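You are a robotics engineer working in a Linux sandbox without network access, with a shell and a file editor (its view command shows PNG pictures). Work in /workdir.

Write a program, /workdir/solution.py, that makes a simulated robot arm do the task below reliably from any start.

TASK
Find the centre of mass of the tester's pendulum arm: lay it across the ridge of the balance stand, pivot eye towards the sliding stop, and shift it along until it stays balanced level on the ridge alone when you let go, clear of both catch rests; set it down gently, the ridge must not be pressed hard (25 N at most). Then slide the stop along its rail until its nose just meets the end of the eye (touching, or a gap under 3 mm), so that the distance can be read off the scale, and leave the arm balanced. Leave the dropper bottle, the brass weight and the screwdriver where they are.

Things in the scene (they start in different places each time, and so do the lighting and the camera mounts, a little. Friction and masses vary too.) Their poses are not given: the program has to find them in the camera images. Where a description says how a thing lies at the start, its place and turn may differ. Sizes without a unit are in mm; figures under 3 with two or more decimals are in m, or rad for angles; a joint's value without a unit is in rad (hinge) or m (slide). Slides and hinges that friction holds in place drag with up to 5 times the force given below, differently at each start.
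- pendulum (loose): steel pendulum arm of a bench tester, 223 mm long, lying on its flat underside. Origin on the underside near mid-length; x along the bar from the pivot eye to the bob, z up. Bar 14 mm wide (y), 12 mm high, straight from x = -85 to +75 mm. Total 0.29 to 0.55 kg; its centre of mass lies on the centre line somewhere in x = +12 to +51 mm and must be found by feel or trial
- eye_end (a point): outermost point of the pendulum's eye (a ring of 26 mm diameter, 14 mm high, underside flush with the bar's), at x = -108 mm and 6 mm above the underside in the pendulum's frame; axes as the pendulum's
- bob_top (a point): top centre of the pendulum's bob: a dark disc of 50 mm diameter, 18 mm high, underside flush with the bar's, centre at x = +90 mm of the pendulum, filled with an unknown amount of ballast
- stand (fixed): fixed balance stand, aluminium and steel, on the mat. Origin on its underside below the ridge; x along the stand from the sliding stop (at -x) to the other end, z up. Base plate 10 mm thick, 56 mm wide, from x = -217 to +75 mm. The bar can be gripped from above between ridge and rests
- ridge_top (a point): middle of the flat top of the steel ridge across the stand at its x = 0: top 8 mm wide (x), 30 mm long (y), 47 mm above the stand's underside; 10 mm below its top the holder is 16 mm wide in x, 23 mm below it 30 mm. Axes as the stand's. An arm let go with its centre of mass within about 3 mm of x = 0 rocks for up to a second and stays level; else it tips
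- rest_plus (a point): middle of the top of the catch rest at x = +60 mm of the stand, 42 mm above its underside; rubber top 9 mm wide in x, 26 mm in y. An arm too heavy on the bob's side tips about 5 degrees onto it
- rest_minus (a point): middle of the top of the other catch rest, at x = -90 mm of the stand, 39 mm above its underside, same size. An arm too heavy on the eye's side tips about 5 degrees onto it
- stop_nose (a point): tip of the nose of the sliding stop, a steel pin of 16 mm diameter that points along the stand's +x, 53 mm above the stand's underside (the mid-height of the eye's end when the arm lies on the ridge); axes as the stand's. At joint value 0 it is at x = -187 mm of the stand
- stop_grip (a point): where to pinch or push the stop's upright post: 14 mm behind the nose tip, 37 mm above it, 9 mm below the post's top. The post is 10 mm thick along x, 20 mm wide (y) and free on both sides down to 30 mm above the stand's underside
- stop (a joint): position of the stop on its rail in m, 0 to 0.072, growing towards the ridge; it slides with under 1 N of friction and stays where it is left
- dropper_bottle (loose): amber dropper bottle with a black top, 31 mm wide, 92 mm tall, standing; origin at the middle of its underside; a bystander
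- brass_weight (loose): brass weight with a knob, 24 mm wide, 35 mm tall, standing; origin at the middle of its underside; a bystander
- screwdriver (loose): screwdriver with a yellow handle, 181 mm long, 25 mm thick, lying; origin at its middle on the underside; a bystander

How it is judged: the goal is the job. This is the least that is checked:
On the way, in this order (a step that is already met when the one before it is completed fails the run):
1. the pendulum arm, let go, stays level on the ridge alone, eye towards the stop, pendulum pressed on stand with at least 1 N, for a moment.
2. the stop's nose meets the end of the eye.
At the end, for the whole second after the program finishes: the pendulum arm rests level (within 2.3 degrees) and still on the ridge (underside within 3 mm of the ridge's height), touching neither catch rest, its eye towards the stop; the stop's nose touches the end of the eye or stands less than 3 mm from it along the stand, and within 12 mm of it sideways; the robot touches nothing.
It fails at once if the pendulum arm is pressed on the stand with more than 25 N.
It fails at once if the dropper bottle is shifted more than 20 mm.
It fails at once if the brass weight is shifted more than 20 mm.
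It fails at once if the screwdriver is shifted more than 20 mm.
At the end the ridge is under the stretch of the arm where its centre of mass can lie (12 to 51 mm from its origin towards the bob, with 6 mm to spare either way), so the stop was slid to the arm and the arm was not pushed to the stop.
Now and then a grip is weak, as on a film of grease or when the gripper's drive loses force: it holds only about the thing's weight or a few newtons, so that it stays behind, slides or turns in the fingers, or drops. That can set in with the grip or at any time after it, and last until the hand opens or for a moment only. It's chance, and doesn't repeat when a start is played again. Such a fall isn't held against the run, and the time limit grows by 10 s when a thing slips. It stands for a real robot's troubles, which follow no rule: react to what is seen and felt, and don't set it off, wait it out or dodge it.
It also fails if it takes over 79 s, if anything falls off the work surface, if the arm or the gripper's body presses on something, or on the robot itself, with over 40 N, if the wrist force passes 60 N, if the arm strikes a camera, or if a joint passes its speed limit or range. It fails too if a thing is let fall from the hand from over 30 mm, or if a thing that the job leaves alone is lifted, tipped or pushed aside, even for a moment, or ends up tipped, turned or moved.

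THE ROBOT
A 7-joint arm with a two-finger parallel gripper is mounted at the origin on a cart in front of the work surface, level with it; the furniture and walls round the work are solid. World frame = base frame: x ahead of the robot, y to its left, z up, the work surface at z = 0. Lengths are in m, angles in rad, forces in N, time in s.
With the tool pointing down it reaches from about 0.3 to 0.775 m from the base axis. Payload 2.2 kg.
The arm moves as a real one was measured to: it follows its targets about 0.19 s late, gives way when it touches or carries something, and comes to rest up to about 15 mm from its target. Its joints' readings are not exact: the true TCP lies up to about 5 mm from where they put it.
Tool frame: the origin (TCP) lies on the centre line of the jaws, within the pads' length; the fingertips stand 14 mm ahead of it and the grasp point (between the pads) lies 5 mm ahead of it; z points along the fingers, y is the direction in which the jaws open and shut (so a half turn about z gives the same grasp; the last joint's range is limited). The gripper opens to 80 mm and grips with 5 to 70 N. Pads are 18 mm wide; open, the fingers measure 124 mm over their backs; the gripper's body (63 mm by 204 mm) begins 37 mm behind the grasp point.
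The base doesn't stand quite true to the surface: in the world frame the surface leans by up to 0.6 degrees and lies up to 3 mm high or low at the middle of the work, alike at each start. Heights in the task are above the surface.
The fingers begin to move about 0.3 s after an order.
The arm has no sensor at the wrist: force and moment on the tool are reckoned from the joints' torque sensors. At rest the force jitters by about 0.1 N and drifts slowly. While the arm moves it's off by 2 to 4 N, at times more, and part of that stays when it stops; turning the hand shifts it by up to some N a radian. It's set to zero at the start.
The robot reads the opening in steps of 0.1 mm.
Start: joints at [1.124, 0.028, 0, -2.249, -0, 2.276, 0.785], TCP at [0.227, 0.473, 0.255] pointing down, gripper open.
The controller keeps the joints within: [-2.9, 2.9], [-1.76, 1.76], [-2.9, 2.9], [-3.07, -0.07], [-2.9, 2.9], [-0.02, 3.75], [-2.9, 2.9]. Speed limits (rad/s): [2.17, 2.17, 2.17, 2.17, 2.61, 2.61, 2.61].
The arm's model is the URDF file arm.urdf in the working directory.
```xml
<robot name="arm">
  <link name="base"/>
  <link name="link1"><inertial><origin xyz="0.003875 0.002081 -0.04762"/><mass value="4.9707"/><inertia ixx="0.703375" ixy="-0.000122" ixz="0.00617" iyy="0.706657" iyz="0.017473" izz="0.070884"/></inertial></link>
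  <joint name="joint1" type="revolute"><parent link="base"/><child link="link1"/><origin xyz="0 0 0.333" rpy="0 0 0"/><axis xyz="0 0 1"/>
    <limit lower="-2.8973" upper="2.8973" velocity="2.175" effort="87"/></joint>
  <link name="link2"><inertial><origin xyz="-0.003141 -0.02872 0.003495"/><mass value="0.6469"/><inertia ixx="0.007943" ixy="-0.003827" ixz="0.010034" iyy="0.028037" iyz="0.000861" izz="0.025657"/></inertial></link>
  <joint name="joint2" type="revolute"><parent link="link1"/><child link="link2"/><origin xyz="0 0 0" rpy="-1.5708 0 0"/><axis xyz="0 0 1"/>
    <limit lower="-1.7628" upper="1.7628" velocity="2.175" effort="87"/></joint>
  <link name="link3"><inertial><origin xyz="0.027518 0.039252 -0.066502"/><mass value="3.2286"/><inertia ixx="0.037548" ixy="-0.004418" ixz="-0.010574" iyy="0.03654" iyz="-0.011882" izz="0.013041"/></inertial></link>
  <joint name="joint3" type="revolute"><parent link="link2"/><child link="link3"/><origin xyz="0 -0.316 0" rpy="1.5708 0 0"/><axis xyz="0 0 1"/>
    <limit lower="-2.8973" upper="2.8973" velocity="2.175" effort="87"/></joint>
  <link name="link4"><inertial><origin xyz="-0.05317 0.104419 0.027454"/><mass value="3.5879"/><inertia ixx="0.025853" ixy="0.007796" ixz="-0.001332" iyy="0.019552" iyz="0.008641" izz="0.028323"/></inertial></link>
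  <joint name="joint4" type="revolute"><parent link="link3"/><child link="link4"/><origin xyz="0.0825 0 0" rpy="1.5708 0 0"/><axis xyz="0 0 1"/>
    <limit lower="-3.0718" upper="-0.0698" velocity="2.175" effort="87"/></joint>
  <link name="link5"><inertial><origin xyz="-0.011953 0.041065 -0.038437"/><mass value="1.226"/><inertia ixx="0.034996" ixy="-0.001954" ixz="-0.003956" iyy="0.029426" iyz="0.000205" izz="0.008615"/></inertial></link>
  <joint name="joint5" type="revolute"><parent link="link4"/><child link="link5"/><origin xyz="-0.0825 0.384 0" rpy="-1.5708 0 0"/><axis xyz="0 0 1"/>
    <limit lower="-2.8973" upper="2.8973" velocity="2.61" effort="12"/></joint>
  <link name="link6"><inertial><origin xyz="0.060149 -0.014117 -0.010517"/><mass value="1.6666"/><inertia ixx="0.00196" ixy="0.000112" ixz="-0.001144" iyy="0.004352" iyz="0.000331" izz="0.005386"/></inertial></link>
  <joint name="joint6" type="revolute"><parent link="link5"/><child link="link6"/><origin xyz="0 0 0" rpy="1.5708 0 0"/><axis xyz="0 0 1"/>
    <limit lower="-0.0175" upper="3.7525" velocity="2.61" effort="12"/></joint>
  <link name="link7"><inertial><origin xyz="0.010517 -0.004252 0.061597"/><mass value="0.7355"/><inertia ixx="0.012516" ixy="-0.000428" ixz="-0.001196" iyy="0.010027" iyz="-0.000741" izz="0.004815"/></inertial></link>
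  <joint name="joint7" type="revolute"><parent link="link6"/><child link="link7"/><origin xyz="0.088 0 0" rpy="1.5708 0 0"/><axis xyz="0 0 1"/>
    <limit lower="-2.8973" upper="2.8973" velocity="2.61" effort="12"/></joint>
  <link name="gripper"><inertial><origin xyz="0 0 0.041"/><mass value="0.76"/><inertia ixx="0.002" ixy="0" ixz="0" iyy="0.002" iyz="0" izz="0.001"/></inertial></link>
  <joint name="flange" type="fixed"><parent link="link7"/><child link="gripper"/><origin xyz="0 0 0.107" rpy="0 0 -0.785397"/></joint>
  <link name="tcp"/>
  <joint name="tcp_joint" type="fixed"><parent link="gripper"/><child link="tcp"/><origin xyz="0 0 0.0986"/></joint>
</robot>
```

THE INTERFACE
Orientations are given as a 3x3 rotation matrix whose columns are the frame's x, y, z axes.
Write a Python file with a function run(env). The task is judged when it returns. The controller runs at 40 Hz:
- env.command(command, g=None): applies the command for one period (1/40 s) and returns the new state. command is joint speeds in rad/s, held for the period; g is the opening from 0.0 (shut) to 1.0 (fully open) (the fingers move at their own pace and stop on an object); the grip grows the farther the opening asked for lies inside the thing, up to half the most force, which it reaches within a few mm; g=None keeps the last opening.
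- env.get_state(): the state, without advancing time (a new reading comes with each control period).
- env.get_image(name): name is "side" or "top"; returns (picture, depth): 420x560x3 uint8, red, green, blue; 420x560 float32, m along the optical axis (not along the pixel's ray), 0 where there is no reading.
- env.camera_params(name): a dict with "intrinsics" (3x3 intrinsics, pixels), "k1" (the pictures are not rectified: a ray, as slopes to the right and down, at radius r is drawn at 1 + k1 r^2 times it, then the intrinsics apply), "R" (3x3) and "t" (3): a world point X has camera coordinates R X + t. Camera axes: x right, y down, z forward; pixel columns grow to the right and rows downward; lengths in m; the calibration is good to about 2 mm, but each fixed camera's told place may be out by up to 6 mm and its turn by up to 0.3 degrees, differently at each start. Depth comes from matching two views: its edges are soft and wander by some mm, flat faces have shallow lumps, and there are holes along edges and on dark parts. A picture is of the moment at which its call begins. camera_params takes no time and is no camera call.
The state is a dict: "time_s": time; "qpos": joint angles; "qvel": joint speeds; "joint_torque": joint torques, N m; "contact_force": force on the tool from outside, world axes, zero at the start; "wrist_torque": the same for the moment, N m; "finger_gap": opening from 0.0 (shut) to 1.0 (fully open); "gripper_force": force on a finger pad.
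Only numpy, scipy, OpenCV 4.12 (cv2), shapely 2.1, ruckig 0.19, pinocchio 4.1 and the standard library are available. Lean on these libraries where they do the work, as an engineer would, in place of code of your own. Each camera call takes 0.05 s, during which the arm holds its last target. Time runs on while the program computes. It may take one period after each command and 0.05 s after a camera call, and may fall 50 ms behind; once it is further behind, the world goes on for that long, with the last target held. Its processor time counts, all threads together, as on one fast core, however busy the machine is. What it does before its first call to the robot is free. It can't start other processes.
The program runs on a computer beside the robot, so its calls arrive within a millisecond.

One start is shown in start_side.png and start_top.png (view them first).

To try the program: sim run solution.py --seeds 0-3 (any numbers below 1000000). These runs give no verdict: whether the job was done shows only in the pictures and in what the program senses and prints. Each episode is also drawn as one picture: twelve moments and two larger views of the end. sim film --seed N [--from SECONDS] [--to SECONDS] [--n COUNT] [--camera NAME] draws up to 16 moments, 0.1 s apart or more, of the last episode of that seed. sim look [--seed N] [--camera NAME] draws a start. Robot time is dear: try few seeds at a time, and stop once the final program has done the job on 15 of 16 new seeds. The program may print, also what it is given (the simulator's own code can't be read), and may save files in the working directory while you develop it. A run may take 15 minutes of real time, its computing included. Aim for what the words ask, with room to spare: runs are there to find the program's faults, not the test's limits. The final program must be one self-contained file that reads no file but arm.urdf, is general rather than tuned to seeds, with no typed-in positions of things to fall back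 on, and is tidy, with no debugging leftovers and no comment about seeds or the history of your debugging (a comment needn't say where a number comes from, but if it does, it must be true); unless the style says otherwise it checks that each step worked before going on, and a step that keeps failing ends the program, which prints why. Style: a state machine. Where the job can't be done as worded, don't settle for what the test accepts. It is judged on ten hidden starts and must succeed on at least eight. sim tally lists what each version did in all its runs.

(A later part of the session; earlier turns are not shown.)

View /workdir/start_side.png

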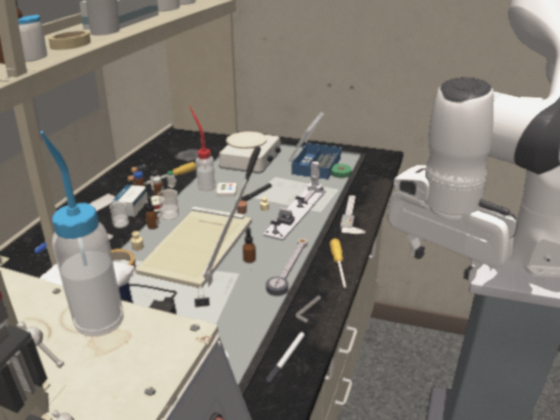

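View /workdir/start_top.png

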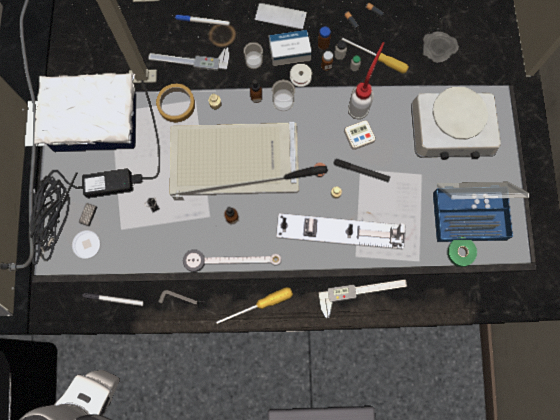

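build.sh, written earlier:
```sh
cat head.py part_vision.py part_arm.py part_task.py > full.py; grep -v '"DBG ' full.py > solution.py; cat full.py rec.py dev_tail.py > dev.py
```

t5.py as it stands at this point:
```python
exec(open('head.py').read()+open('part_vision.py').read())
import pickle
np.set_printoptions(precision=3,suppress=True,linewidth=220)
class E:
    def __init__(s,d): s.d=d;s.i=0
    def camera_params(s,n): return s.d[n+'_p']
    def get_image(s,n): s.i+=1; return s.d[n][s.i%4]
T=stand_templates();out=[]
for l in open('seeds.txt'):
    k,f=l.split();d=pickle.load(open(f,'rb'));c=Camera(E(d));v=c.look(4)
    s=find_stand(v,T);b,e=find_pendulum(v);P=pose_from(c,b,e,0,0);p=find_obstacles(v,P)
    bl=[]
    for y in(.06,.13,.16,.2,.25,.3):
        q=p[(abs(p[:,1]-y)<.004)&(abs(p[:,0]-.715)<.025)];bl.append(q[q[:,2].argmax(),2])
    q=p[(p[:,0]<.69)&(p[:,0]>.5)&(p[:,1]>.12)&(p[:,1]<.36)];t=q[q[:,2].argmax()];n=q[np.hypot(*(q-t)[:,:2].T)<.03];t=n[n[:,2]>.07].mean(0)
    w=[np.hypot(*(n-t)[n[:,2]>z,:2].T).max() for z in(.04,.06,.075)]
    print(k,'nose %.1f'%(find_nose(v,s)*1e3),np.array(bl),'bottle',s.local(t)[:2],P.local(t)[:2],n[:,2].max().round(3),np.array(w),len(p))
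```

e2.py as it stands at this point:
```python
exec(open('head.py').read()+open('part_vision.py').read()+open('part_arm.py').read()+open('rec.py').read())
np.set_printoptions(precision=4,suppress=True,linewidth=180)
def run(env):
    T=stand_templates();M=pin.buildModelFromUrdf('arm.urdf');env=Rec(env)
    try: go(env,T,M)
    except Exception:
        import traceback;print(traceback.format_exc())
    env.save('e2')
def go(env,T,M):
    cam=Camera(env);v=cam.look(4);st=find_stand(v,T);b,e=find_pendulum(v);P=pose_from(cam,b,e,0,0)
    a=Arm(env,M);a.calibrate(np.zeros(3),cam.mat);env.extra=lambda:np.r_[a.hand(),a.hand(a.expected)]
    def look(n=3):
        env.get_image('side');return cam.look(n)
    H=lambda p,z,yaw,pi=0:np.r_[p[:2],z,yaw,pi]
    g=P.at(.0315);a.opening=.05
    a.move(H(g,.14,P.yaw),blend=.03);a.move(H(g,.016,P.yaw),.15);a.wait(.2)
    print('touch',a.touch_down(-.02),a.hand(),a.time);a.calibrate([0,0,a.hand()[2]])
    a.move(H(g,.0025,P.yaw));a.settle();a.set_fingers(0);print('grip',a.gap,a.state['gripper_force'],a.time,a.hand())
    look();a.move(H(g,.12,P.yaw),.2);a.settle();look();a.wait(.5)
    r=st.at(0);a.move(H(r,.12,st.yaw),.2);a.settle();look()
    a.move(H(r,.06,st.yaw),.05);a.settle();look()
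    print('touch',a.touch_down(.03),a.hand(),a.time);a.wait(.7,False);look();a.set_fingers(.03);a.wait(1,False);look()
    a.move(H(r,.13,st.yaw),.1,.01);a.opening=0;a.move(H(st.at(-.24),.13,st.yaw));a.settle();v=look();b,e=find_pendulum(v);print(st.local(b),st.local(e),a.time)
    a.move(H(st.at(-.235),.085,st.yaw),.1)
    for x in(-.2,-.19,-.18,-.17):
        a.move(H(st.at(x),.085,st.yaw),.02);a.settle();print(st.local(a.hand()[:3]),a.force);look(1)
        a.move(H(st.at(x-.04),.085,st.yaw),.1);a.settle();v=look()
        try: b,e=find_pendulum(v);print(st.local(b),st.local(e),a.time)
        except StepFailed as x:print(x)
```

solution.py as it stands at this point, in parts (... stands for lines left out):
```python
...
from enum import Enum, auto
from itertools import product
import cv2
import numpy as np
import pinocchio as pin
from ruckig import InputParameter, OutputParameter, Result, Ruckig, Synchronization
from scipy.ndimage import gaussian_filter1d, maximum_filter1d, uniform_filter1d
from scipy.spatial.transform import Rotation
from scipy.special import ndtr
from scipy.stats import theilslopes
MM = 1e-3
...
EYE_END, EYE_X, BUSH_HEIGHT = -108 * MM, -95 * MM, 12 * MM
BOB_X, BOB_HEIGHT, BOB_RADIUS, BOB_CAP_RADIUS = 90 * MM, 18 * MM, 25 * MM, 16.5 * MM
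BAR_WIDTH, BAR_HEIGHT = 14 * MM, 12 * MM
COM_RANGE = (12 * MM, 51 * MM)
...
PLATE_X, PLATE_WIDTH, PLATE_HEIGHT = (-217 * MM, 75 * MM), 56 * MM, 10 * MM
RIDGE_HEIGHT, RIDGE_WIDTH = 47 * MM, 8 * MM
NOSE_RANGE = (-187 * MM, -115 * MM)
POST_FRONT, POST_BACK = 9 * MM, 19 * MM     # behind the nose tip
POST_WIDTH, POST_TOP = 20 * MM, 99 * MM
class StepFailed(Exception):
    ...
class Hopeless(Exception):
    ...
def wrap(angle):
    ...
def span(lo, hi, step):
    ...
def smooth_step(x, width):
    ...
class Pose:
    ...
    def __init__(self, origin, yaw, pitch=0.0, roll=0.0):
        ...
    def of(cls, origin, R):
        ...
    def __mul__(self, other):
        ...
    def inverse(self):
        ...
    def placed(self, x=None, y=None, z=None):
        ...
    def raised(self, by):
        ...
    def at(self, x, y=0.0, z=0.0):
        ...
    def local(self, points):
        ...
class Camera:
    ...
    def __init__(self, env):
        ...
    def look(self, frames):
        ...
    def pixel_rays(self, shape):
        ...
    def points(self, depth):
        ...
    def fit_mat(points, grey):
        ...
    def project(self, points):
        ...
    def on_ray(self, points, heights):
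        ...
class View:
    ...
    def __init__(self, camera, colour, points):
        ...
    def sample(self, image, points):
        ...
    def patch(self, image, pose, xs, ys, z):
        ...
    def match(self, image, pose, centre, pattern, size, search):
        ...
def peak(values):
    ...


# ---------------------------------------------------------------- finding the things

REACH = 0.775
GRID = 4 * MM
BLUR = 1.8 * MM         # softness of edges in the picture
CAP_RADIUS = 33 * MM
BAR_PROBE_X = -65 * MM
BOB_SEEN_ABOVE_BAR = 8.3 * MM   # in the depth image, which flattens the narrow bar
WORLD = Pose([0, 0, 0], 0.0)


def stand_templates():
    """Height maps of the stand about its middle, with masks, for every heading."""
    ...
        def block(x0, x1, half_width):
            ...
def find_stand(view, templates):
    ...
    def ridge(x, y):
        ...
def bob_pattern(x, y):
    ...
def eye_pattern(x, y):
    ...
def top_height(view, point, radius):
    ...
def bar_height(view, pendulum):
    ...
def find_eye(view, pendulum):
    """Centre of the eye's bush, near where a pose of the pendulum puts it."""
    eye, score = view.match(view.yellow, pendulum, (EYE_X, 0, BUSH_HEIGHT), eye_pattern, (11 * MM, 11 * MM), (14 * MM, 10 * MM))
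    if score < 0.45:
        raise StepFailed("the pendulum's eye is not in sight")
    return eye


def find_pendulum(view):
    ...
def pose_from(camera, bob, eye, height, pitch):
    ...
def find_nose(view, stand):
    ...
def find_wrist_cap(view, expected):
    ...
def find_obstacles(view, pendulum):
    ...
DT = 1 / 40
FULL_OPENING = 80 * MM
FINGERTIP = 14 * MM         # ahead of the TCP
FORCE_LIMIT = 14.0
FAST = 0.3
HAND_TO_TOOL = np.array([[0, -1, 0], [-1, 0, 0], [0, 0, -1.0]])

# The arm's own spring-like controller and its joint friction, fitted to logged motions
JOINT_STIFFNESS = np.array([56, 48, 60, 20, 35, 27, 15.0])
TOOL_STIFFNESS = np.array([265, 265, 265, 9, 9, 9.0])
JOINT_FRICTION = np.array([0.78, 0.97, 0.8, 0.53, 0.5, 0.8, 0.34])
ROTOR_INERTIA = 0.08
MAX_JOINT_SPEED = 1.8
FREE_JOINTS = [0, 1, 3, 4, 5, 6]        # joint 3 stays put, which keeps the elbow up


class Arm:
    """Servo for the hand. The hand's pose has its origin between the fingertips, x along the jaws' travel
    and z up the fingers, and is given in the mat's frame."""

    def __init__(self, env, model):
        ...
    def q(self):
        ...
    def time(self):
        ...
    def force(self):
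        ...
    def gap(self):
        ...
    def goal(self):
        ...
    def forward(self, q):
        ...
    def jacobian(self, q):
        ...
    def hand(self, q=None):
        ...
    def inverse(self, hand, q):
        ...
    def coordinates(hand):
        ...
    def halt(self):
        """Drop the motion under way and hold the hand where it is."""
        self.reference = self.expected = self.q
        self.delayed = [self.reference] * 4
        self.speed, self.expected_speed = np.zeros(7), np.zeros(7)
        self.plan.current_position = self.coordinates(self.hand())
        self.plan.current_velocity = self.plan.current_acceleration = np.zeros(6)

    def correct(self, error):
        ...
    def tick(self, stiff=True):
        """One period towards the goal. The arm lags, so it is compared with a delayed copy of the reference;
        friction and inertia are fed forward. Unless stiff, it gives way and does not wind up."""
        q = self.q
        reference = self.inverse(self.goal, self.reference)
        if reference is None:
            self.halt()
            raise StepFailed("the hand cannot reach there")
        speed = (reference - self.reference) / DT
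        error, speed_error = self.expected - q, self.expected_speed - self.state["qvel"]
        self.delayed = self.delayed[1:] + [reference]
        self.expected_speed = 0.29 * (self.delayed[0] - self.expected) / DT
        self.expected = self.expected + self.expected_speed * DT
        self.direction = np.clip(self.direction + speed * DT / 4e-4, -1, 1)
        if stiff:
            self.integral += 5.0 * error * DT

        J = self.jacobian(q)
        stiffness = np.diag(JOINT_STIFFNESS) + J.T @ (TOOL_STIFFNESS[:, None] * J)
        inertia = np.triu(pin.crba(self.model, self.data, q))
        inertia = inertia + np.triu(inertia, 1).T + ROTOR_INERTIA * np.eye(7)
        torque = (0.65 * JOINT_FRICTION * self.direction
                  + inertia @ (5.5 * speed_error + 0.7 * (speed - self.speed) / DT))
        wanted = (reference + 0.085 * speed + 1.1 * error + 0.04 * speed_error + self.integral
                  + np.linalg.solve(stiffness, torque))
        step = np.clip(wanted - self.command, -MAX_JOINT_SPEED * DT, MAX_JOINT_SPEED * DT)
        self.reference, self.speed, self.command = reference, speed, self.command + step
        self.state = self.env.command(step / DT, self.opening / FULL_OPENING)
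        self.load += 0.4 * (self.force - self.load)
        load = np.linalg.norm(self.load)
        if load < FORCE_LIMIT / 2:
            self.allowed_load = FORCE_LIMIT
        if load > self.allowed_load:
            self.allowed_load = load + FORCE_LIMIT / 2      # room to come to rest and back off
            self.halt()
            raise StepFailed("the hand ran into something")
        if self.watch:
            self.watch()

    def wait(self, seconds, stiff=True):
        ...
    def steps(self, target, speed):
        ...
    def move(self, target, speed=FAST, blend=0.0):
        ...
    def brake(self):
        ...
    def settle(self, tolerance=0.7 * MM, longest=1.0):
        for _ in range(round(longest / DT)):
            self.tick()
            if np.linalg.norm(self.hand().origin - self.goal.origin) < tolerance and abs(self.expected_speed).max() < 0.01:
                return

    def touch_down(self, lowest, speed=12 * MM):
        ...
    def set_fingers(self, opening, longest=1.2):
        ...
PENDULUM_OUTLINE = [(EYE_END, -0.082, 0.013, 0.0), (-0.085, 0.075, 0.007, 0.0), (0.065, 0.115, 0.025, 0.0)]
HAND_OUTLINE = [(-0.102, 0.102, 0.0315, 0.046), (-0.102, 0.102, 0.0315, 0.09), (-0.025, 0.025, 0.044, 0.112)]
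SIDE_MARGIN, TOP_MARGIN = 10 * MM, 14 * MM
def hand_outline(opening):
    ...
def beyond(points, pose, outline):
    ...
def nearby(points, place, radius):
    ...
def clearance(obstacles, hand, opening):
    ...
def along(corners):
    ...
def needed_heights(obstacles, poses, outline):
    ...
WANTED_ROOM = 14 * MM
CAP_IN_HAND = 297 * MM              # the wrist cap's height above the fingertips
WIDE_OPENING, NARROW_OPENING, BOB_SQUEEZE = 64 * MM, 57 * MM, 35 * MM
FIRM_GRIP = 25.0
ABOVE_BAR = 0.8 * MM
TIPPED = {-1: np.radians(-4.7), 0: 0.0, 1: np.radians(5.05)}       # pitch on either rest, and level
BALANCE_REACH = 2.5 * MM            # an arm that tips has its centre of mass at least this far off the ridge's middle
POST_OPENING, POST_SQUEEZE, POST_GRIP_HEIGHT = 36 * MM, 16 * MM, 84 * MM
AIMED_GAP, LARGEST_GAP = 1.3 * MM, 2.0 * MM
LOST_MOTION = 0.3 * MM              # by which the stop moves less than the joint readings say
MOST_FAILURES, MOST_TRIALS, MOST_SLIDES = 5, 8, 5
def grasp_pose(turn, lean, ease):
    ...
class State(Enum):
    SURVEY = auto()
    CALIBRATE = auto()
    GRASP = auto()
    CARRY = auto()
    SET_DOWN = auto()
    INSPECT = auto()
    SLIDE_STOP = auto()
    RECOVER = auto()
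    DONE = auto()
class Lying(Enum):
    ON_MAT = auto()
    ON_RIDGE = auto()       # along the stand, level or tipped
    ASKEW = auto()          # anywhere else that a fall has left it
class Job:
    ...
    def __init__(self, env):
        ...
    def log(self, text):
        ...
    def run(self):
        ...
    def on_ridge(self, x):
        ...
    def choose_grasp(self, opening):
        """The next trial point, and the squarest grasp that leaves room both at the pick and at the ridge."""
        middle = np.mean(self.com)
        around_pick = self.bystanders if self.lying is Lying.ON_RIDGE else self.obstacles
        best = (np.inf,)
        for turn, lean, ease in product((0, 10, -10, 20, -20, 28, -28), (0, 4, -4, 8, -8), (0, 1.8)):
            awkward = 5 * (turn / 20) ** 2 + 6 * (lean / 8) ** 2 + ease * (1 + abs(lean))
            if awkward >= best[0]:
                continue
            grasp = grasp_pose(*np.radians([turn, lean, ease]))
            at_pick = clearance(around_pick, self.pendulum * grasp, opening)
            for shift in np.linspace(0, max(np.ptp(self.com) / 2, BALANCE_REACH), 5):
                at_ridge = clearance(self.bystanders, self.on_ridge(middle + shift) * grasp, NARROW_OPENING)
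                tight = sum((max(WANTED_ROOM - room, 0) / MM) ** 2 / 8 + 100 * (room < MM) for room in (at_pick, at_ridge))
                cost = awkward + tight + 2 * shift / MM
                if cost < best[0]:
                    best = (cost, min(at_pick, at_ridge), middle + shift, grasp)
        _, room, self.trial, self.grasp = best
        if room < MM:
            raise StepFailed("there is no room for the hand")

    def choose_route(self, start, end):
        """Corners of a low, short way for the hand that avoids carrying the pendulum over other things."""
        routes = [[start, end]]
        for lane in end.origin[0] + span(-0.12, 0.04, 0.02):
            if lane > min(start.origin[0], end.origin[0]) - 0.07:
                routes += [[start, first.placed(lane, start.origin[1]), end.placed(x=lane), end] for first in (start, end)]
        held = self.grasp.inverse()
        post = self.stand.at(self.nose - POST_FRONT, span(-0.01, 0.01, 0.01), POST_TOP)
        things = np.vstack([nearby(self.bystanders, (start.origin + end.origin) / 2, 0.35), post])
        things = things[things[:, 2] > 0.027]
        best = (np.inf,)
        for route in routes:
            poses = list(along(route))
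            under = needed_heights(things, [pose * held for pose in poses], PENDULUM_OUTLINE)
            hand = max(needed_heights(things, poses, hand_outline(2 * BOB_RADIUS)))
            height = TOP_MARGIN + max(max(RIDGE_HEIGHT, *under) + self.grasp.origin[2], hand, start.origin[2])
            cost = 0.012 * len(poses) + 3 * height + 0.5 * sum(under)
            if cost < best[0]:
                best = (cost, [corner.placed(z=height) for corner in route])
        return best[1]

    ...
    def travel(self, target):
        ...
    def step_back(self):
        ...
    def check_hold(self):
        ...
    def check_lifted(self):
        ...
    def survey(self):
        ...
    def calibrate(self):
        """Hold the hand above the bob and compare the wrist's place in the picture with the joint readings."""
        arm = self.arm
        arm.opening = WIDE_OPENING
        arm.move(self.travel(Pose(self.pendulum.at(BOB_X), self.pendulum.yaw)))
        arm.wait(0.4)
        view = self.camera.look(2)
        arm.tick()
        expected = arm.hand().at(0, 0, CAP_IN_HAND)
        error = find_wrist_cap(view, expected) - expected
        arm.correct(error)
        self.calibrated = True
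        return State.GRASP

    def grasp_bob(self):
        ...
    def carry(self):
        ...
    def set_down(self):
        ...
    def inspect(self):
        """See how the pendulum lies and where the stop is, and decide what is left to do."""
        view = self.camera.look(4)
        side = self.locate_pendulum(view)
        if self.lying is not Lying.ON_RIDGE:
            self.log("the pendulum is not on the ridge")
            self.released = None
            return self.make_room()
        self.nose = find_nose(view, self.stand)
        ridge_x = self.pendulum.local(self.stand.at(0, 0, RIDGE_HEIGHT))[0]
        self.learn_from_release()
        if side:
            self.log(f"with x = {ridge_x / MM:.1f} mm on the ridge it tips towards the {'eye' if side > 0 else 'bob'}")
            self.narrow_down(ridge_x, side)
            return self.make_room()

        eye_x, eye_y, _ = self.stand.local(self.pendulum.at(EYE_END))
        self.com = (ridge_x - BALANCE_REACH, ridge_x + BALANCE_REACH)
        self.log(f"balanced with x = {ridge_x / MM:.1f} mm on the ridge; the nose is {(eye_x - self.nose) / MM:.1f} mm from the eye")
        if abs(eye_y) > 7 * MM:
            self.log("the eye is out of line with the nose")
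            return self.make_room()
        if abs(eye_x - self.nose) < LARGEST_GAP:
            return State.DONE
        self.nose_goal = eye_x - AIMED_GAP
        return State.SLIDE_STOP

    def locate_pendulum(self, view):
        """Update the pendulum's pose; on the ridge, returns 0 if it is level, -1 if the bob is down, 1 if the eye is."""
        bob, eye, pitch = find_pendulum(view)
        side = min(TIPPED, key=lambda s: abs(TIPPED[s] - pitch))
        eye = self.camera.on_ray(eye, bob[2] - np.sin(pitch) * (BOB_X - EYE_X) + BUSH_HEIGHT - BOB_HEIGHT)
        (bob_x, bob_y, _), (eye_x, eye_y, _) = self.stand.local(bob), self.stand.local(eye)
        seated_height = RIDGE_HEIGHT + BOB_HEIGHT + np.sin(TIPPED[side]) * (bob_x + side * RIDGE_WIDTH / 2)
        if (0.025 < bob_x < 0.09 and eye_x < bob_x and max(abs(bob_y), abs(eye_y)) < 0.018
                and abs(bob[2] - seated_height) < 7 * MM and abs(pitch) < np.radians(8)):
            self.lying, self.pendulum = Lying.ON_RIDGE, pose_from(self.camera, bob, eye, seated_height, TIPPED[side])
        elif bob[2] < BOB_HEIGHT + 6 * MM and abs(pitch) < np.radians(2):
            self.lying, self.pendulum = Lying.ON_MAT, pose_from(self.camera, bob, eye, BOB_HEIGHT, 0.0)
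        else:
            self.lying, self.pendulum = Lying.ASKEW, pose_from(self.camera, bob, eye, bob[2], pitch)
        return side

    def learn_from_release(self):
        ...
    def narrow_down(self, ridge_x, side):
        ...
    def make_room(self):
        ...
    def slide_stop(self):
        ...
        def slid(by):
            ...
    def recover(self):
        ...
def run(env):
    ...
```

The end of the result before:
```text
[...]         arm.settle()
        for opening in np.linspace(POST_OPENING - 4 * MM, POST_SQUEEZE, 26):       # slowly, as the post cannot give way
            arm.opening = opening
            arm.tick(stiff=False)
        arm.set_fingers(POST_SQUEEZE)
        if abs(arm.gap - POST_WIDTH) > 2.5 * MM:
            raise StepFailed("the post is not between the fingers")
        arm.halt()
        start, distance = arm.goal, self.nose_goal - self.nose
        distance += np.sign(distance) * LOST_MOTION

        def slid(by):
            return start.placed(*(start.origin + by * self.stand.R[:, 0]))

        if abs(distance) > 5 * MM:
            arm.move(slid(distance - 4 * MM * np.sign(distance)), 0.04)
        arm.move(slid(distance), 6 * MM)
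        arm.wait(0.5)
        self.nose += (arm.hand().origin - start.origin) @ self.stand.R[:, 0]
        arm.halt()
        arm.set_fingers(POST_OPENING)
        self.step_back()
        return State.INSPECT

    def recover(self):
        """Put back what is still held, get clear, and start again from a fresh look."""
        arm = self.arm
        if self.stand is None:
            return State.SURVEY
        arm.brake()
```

```bash
cd /workdir; python - <<'E'
def sub(f,pairs):
    s=open(f).read()
    for a,b in pairs:
        assert a in s,a
        s=s.replace(a,b)
    open(f,'w').write(s)
sub('part_vision.py',[("eye_pattern, (11 * MM, 11 * MM), (14 * MM, 10 * MM))","eye_pattern,\n                            (11 * MM, 11 * MM), (14 * MM, 10 * MM))"),
("CAP_RADIUS = 33 * MM\n","CAP_RADIUS = 33 * MM    # of the cap on the robot's wrist\n")])
sub('part_arm.py',[("# The arm's own spring-like controller and its joint friction, fitted to logged motions","# An approximate model of the arm's own spring-like controller and its joint friction"),
("MAX_JOINT_SPEED = 1.8\n","""LAG_PERIODS, LAG_RATE = 4, 0.29         # the arm follows like a delay and a first-order lag

# The servo laid over it
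LEAD, POSITION_GAIN, SPEED_GAIN, INTEGRAL_GAIN = 0.085, 1.1, 0.04, 5.0
FRICTION_SHARE, INERTIA_SHARE, DAMPING_RATE = 0.65, 0.7, 5.5
MAX_JOINT_SPEED = 1.8
"""),("[self.reference] * 4","[self.reference] * LAG_PERIODS"),("= 0.29 * (self.delayed","= LAG_RATE * (self.delayed"),("+= 5.0 * error","+= INTEGRAL_GAIN * error"),
("(0.65 * JOINT","(FRICTION_SHARE * JOINT"),("(5.5 * speed_error + 0.7 * (speed","(DAMPING_RATE * speed_error + INERTIA_SHARE * (speed"),
("0.085 * speed + 1.1 * error + 0.04 * speed_error","LEAD * speed + POSITION_GAIN * error + SPEED_GAIN * speed_error"),
("            if np.linalg.norm(self.hand().origin - self.goal.origin) < tolerance and abs(self.expected_speed).max() < 0.01:","            off = np.linalg.norm(self.hand().origin - self.goal.origin)\n            if off < tolerance and abs(self.expected_speed).max() < 0.01:")])
sub('part_task.py',[("(0, 10, -10, 20, -20, 28, -28)","(0, 10, -10, 20, -20)"),
("100 * (room < MM) for room in (at_pick, at_ridge))","100 * (room < MM)\n                            for room in (at_pick, at_ridge))"),
("end.placed(x=lane), end] for first in (start, end)]","end.placed(x=lane), end]\n                           for first in (start, end)]"),
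('mm on the ridge; the nose is','mm on the ridge; "\n                 f"the nose is'),
("Update the pendulum's pose; on the ridge, returns 0 if it is level, -1 if the bob is down, 1 if the eye is.","Update the pendulum's pose. On the ridge, returns 0 if it is level, -1 for bob down, 1 for eye down."),
('''        error = find_wrist_cap(view, expected) - expected
        self.log(f"DBG cap {np.round(error / MM, 1)}")
        arm.correct(error)
''','''        arm.correct(find_wrist_cap(view, expected) - expected)
''')])
E
sh build.sh; awk 'length>120' solution.py; grep -c DBG solution.py; tail -28 solution.py; sim run solution.py --seeds 100-107
```

```text
0
        self.step_back()
        return State.INSPECT

    def recover(self):
        """Put back what is still held, get clear, and start again from a fresh look."""
        arm = self.arm
        if self.stand is None:
            return State.SURVEY
        arm.brake()
        arm.set_fingers(arm.opening)
        holding = arm.opening == BOB_SQUEEZE and arm.gap > BOB_SQUEEZE + 2 * MM
        if holding and np.linalg.norm(arm.goal.origin - self.picked.origin) > 3 * MM:
            for corner in self.choose_route(arm.goal, self.picked):
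                arm.move(corner, 0.15)
            arm.move(self.picked.raised(0.02), 0.08)
            arm.settle(1.5 * MM)
            arm.touch_down(self.picked.origin[2] - 3 * MM)
        arm.set_fingers(POST_OPENING if arm.opening == POST_SQUEEZE else max(arm.opening, NARROW_OPENING))
        self.step_back()
        return State.INSPECT if self.calibrated else State.CALIBRATE


def run(env):
    job = Job(env)
    try:
        job.run()
    except Hopeless as reason:
        job.log(f"giving up: {reason}")
seed 100: ran (34.48 s, 0.38 s of it while the program computed)
  peaks (forces smoothed over 0.04 s; joint_speed as a share of its limit): {'wrist_N': 5.31, 'joint_speed': 0.6}
  printed:
     15.4 s  with x = 30.5 mm on the ridge it tips towards the eye
     23.6 s  balanced with x = 19.7 mm on the ridge; the nose is 50.4 mm from the eye
     33.0 s  balanced with x = 19.7 mm on the ridge; the nose is 0.7 mm from the eye
     33.0 s  done: the arm is balanced and the stop meets its eye
seed 101: ran (48.74 s, 0.52 s of it while the program computed)
  peaks (forces smoothed over 0.04 s; joint_speed as a share of its limit): {'wrist_N': 9.78, 'joint_speed': 0.64}
  printed:
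     15.4 s  with x = 30.3 mm on the ridge it tips towards the eye
     23.6 s  with x = 20.6 mm on the ridge it tips towards the bob
     31.6 s  balanced with x = 25.0 mm on the ridge; the nose is 50.9 mm from the eye
     40.8 s  balanced with x = 25.0 mm on the ridge; the nose is 2.6 mm from the eye
     47.2 s  balanced with x = 25.0 mm on the ridge; the nose is 1.1 mm from the eye
     47.2 s  done: the arm is balanced and the stop meets its eye
seed 102: ran (32.36 s, 0.36 s of it while the program computed)
  peaks (forces smoothed over 0.04 s; joint_speed as a share of its limit): {'wrist_N': 14.66, 'joint_speed': 0.68}
  printed:
     15.6 s  balanced with x = 30.4 mm on the ridge; the nose is 41.6 mm from the eye
     20.0 s  SLIDE_STOP failed: the hand ran into something
     22.9 s  balanced with x = 30.4 mm on the ridge; the nose is 42.7 mm from the eye
     30.9 s  balanced with x = 30.4 mm on the ridge; the nose is 1.6 mm from the eye
     30.9 s  done: the arm is balanced and the stop meets its eye
seed 103: ran (31.99 s, 0.32 s of it while the program computed)
  peaks (forces smoothed over 0.04 s; joint_speed as a share of its limit): {'wrist_N': 11.94, 'joint_speed': 0.59}
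  printed:
     15.0 s  balanced with x = 29.9 mm on the ridge; the nose is 39.8 mm from the eye
     24.0 s  balanced with x = 30.3 mm on the ridge; the nose is 2.5 mm from the eye
     30.5 s  balanced with x = 30.4 mm on the ridge; the nose is 1.5 mm from the eye
     30.5 s  done: the arm is balanced and the stop meets its eye
seed 104: ran (33.27 s, 0.33 s of it while the program computed)
  peaks (forces smoothed over 0.04 s; joint_speed as a share of its limit): {'wrist_N': 6.2, 'joint_speed': 0.56}
  printed:
     14.9 s  with x = 31.2 mm on the ridge it tips towards the bob
     22.9 s  balanced with x = 42.2 mm on the ridge; the nose is 33.9 mm from the eye
     31.8 s  balanced with x = 42.1 mm on the ridge; the nose is 0.9 mm from the eye
     31.8 s  done: the arm is balanced and the stop meets its eye
seed 105: ran (26.28 s, 0.33 s of it while the program computed)
  peaks (forces smoothed over 0.04 s; joint_speed as a share of its limit): {'wrist_N': 5.27, 'joint_speed': 0.6}
  printed:
     15.2 s  balanced with x = 30.4 mm on the ridge; the nose is 43.8 mm from the eye
     24.8 s  balanced with x = 30.4 mm on the ridge; the nose is 1.3 mm from the eye
     24.8 s  done: the arm is balanced and the stop meets its eye
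seed 106: ran (3.13 s, 0.62 s of it while the program computed)
  peaks (forces smoothed over 0.04 s; joint_speed as a share of its limit): {'wrist_N': 0.05, 'joint_speed': 0.0}
  printed:
      0.0 s  SURVEY failed: the stop's post is not in sight
      0.0 s  SURVEY failed: the stop's post is not in sight
      0.0 s  SURVEY failed: the stop's post is not in sight
      0.0 s  SURVEY failed: the stop's post is not in sight
      0.0 s  SURVEY failed: the stop's post is not in sight
      0.0 s  SURVEY failed: the stop's post is not in sight
      0.0 s  giving up: too many steps have failed
seed 107: ran (40.2 s, 0.4 s of it while the program computed)
  peaks (forces smoothed over 0.04 s; joint_speed as a share of its limit): {'wrist_N': 9.5, 'joint_speed': 0.58}
  printed:
     15.4 s  with x = 30.7 mm on the ridge it tips towards the bob
     23.2 s  balanced with x = 42.4 mm on the ridge; the nose is 31.7 mm from the eye
     32.1 s  balanced with x = 42.4 mm on the ridge; the nose is 3.2 mm from the eye
     38.7 s  balanced with x = 42.4 mm on the ridge; the nose is 1.2 mm from the eye
     38.7 s  done: the arm is balanced and the stop meets its eye
seed 100 drawn, picture: /workdir/pics/film_55_100.png
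seed 101 drawn, picture: /workdir/pics/film_55_101.png
seed 102 drawn, picture: /workdir/pics/film_55_102.png
seed 103 drawn, picture: /workdir/pics/film_55_103.png
seed 104 drawn, picture: /workdir/pics/film_55_104.png
seed 105 drawn, picture: /workdir/pics/film_55_105.png
seed 107 drawn, picture: /workdir/pics/film_55_107.png
8 run
```

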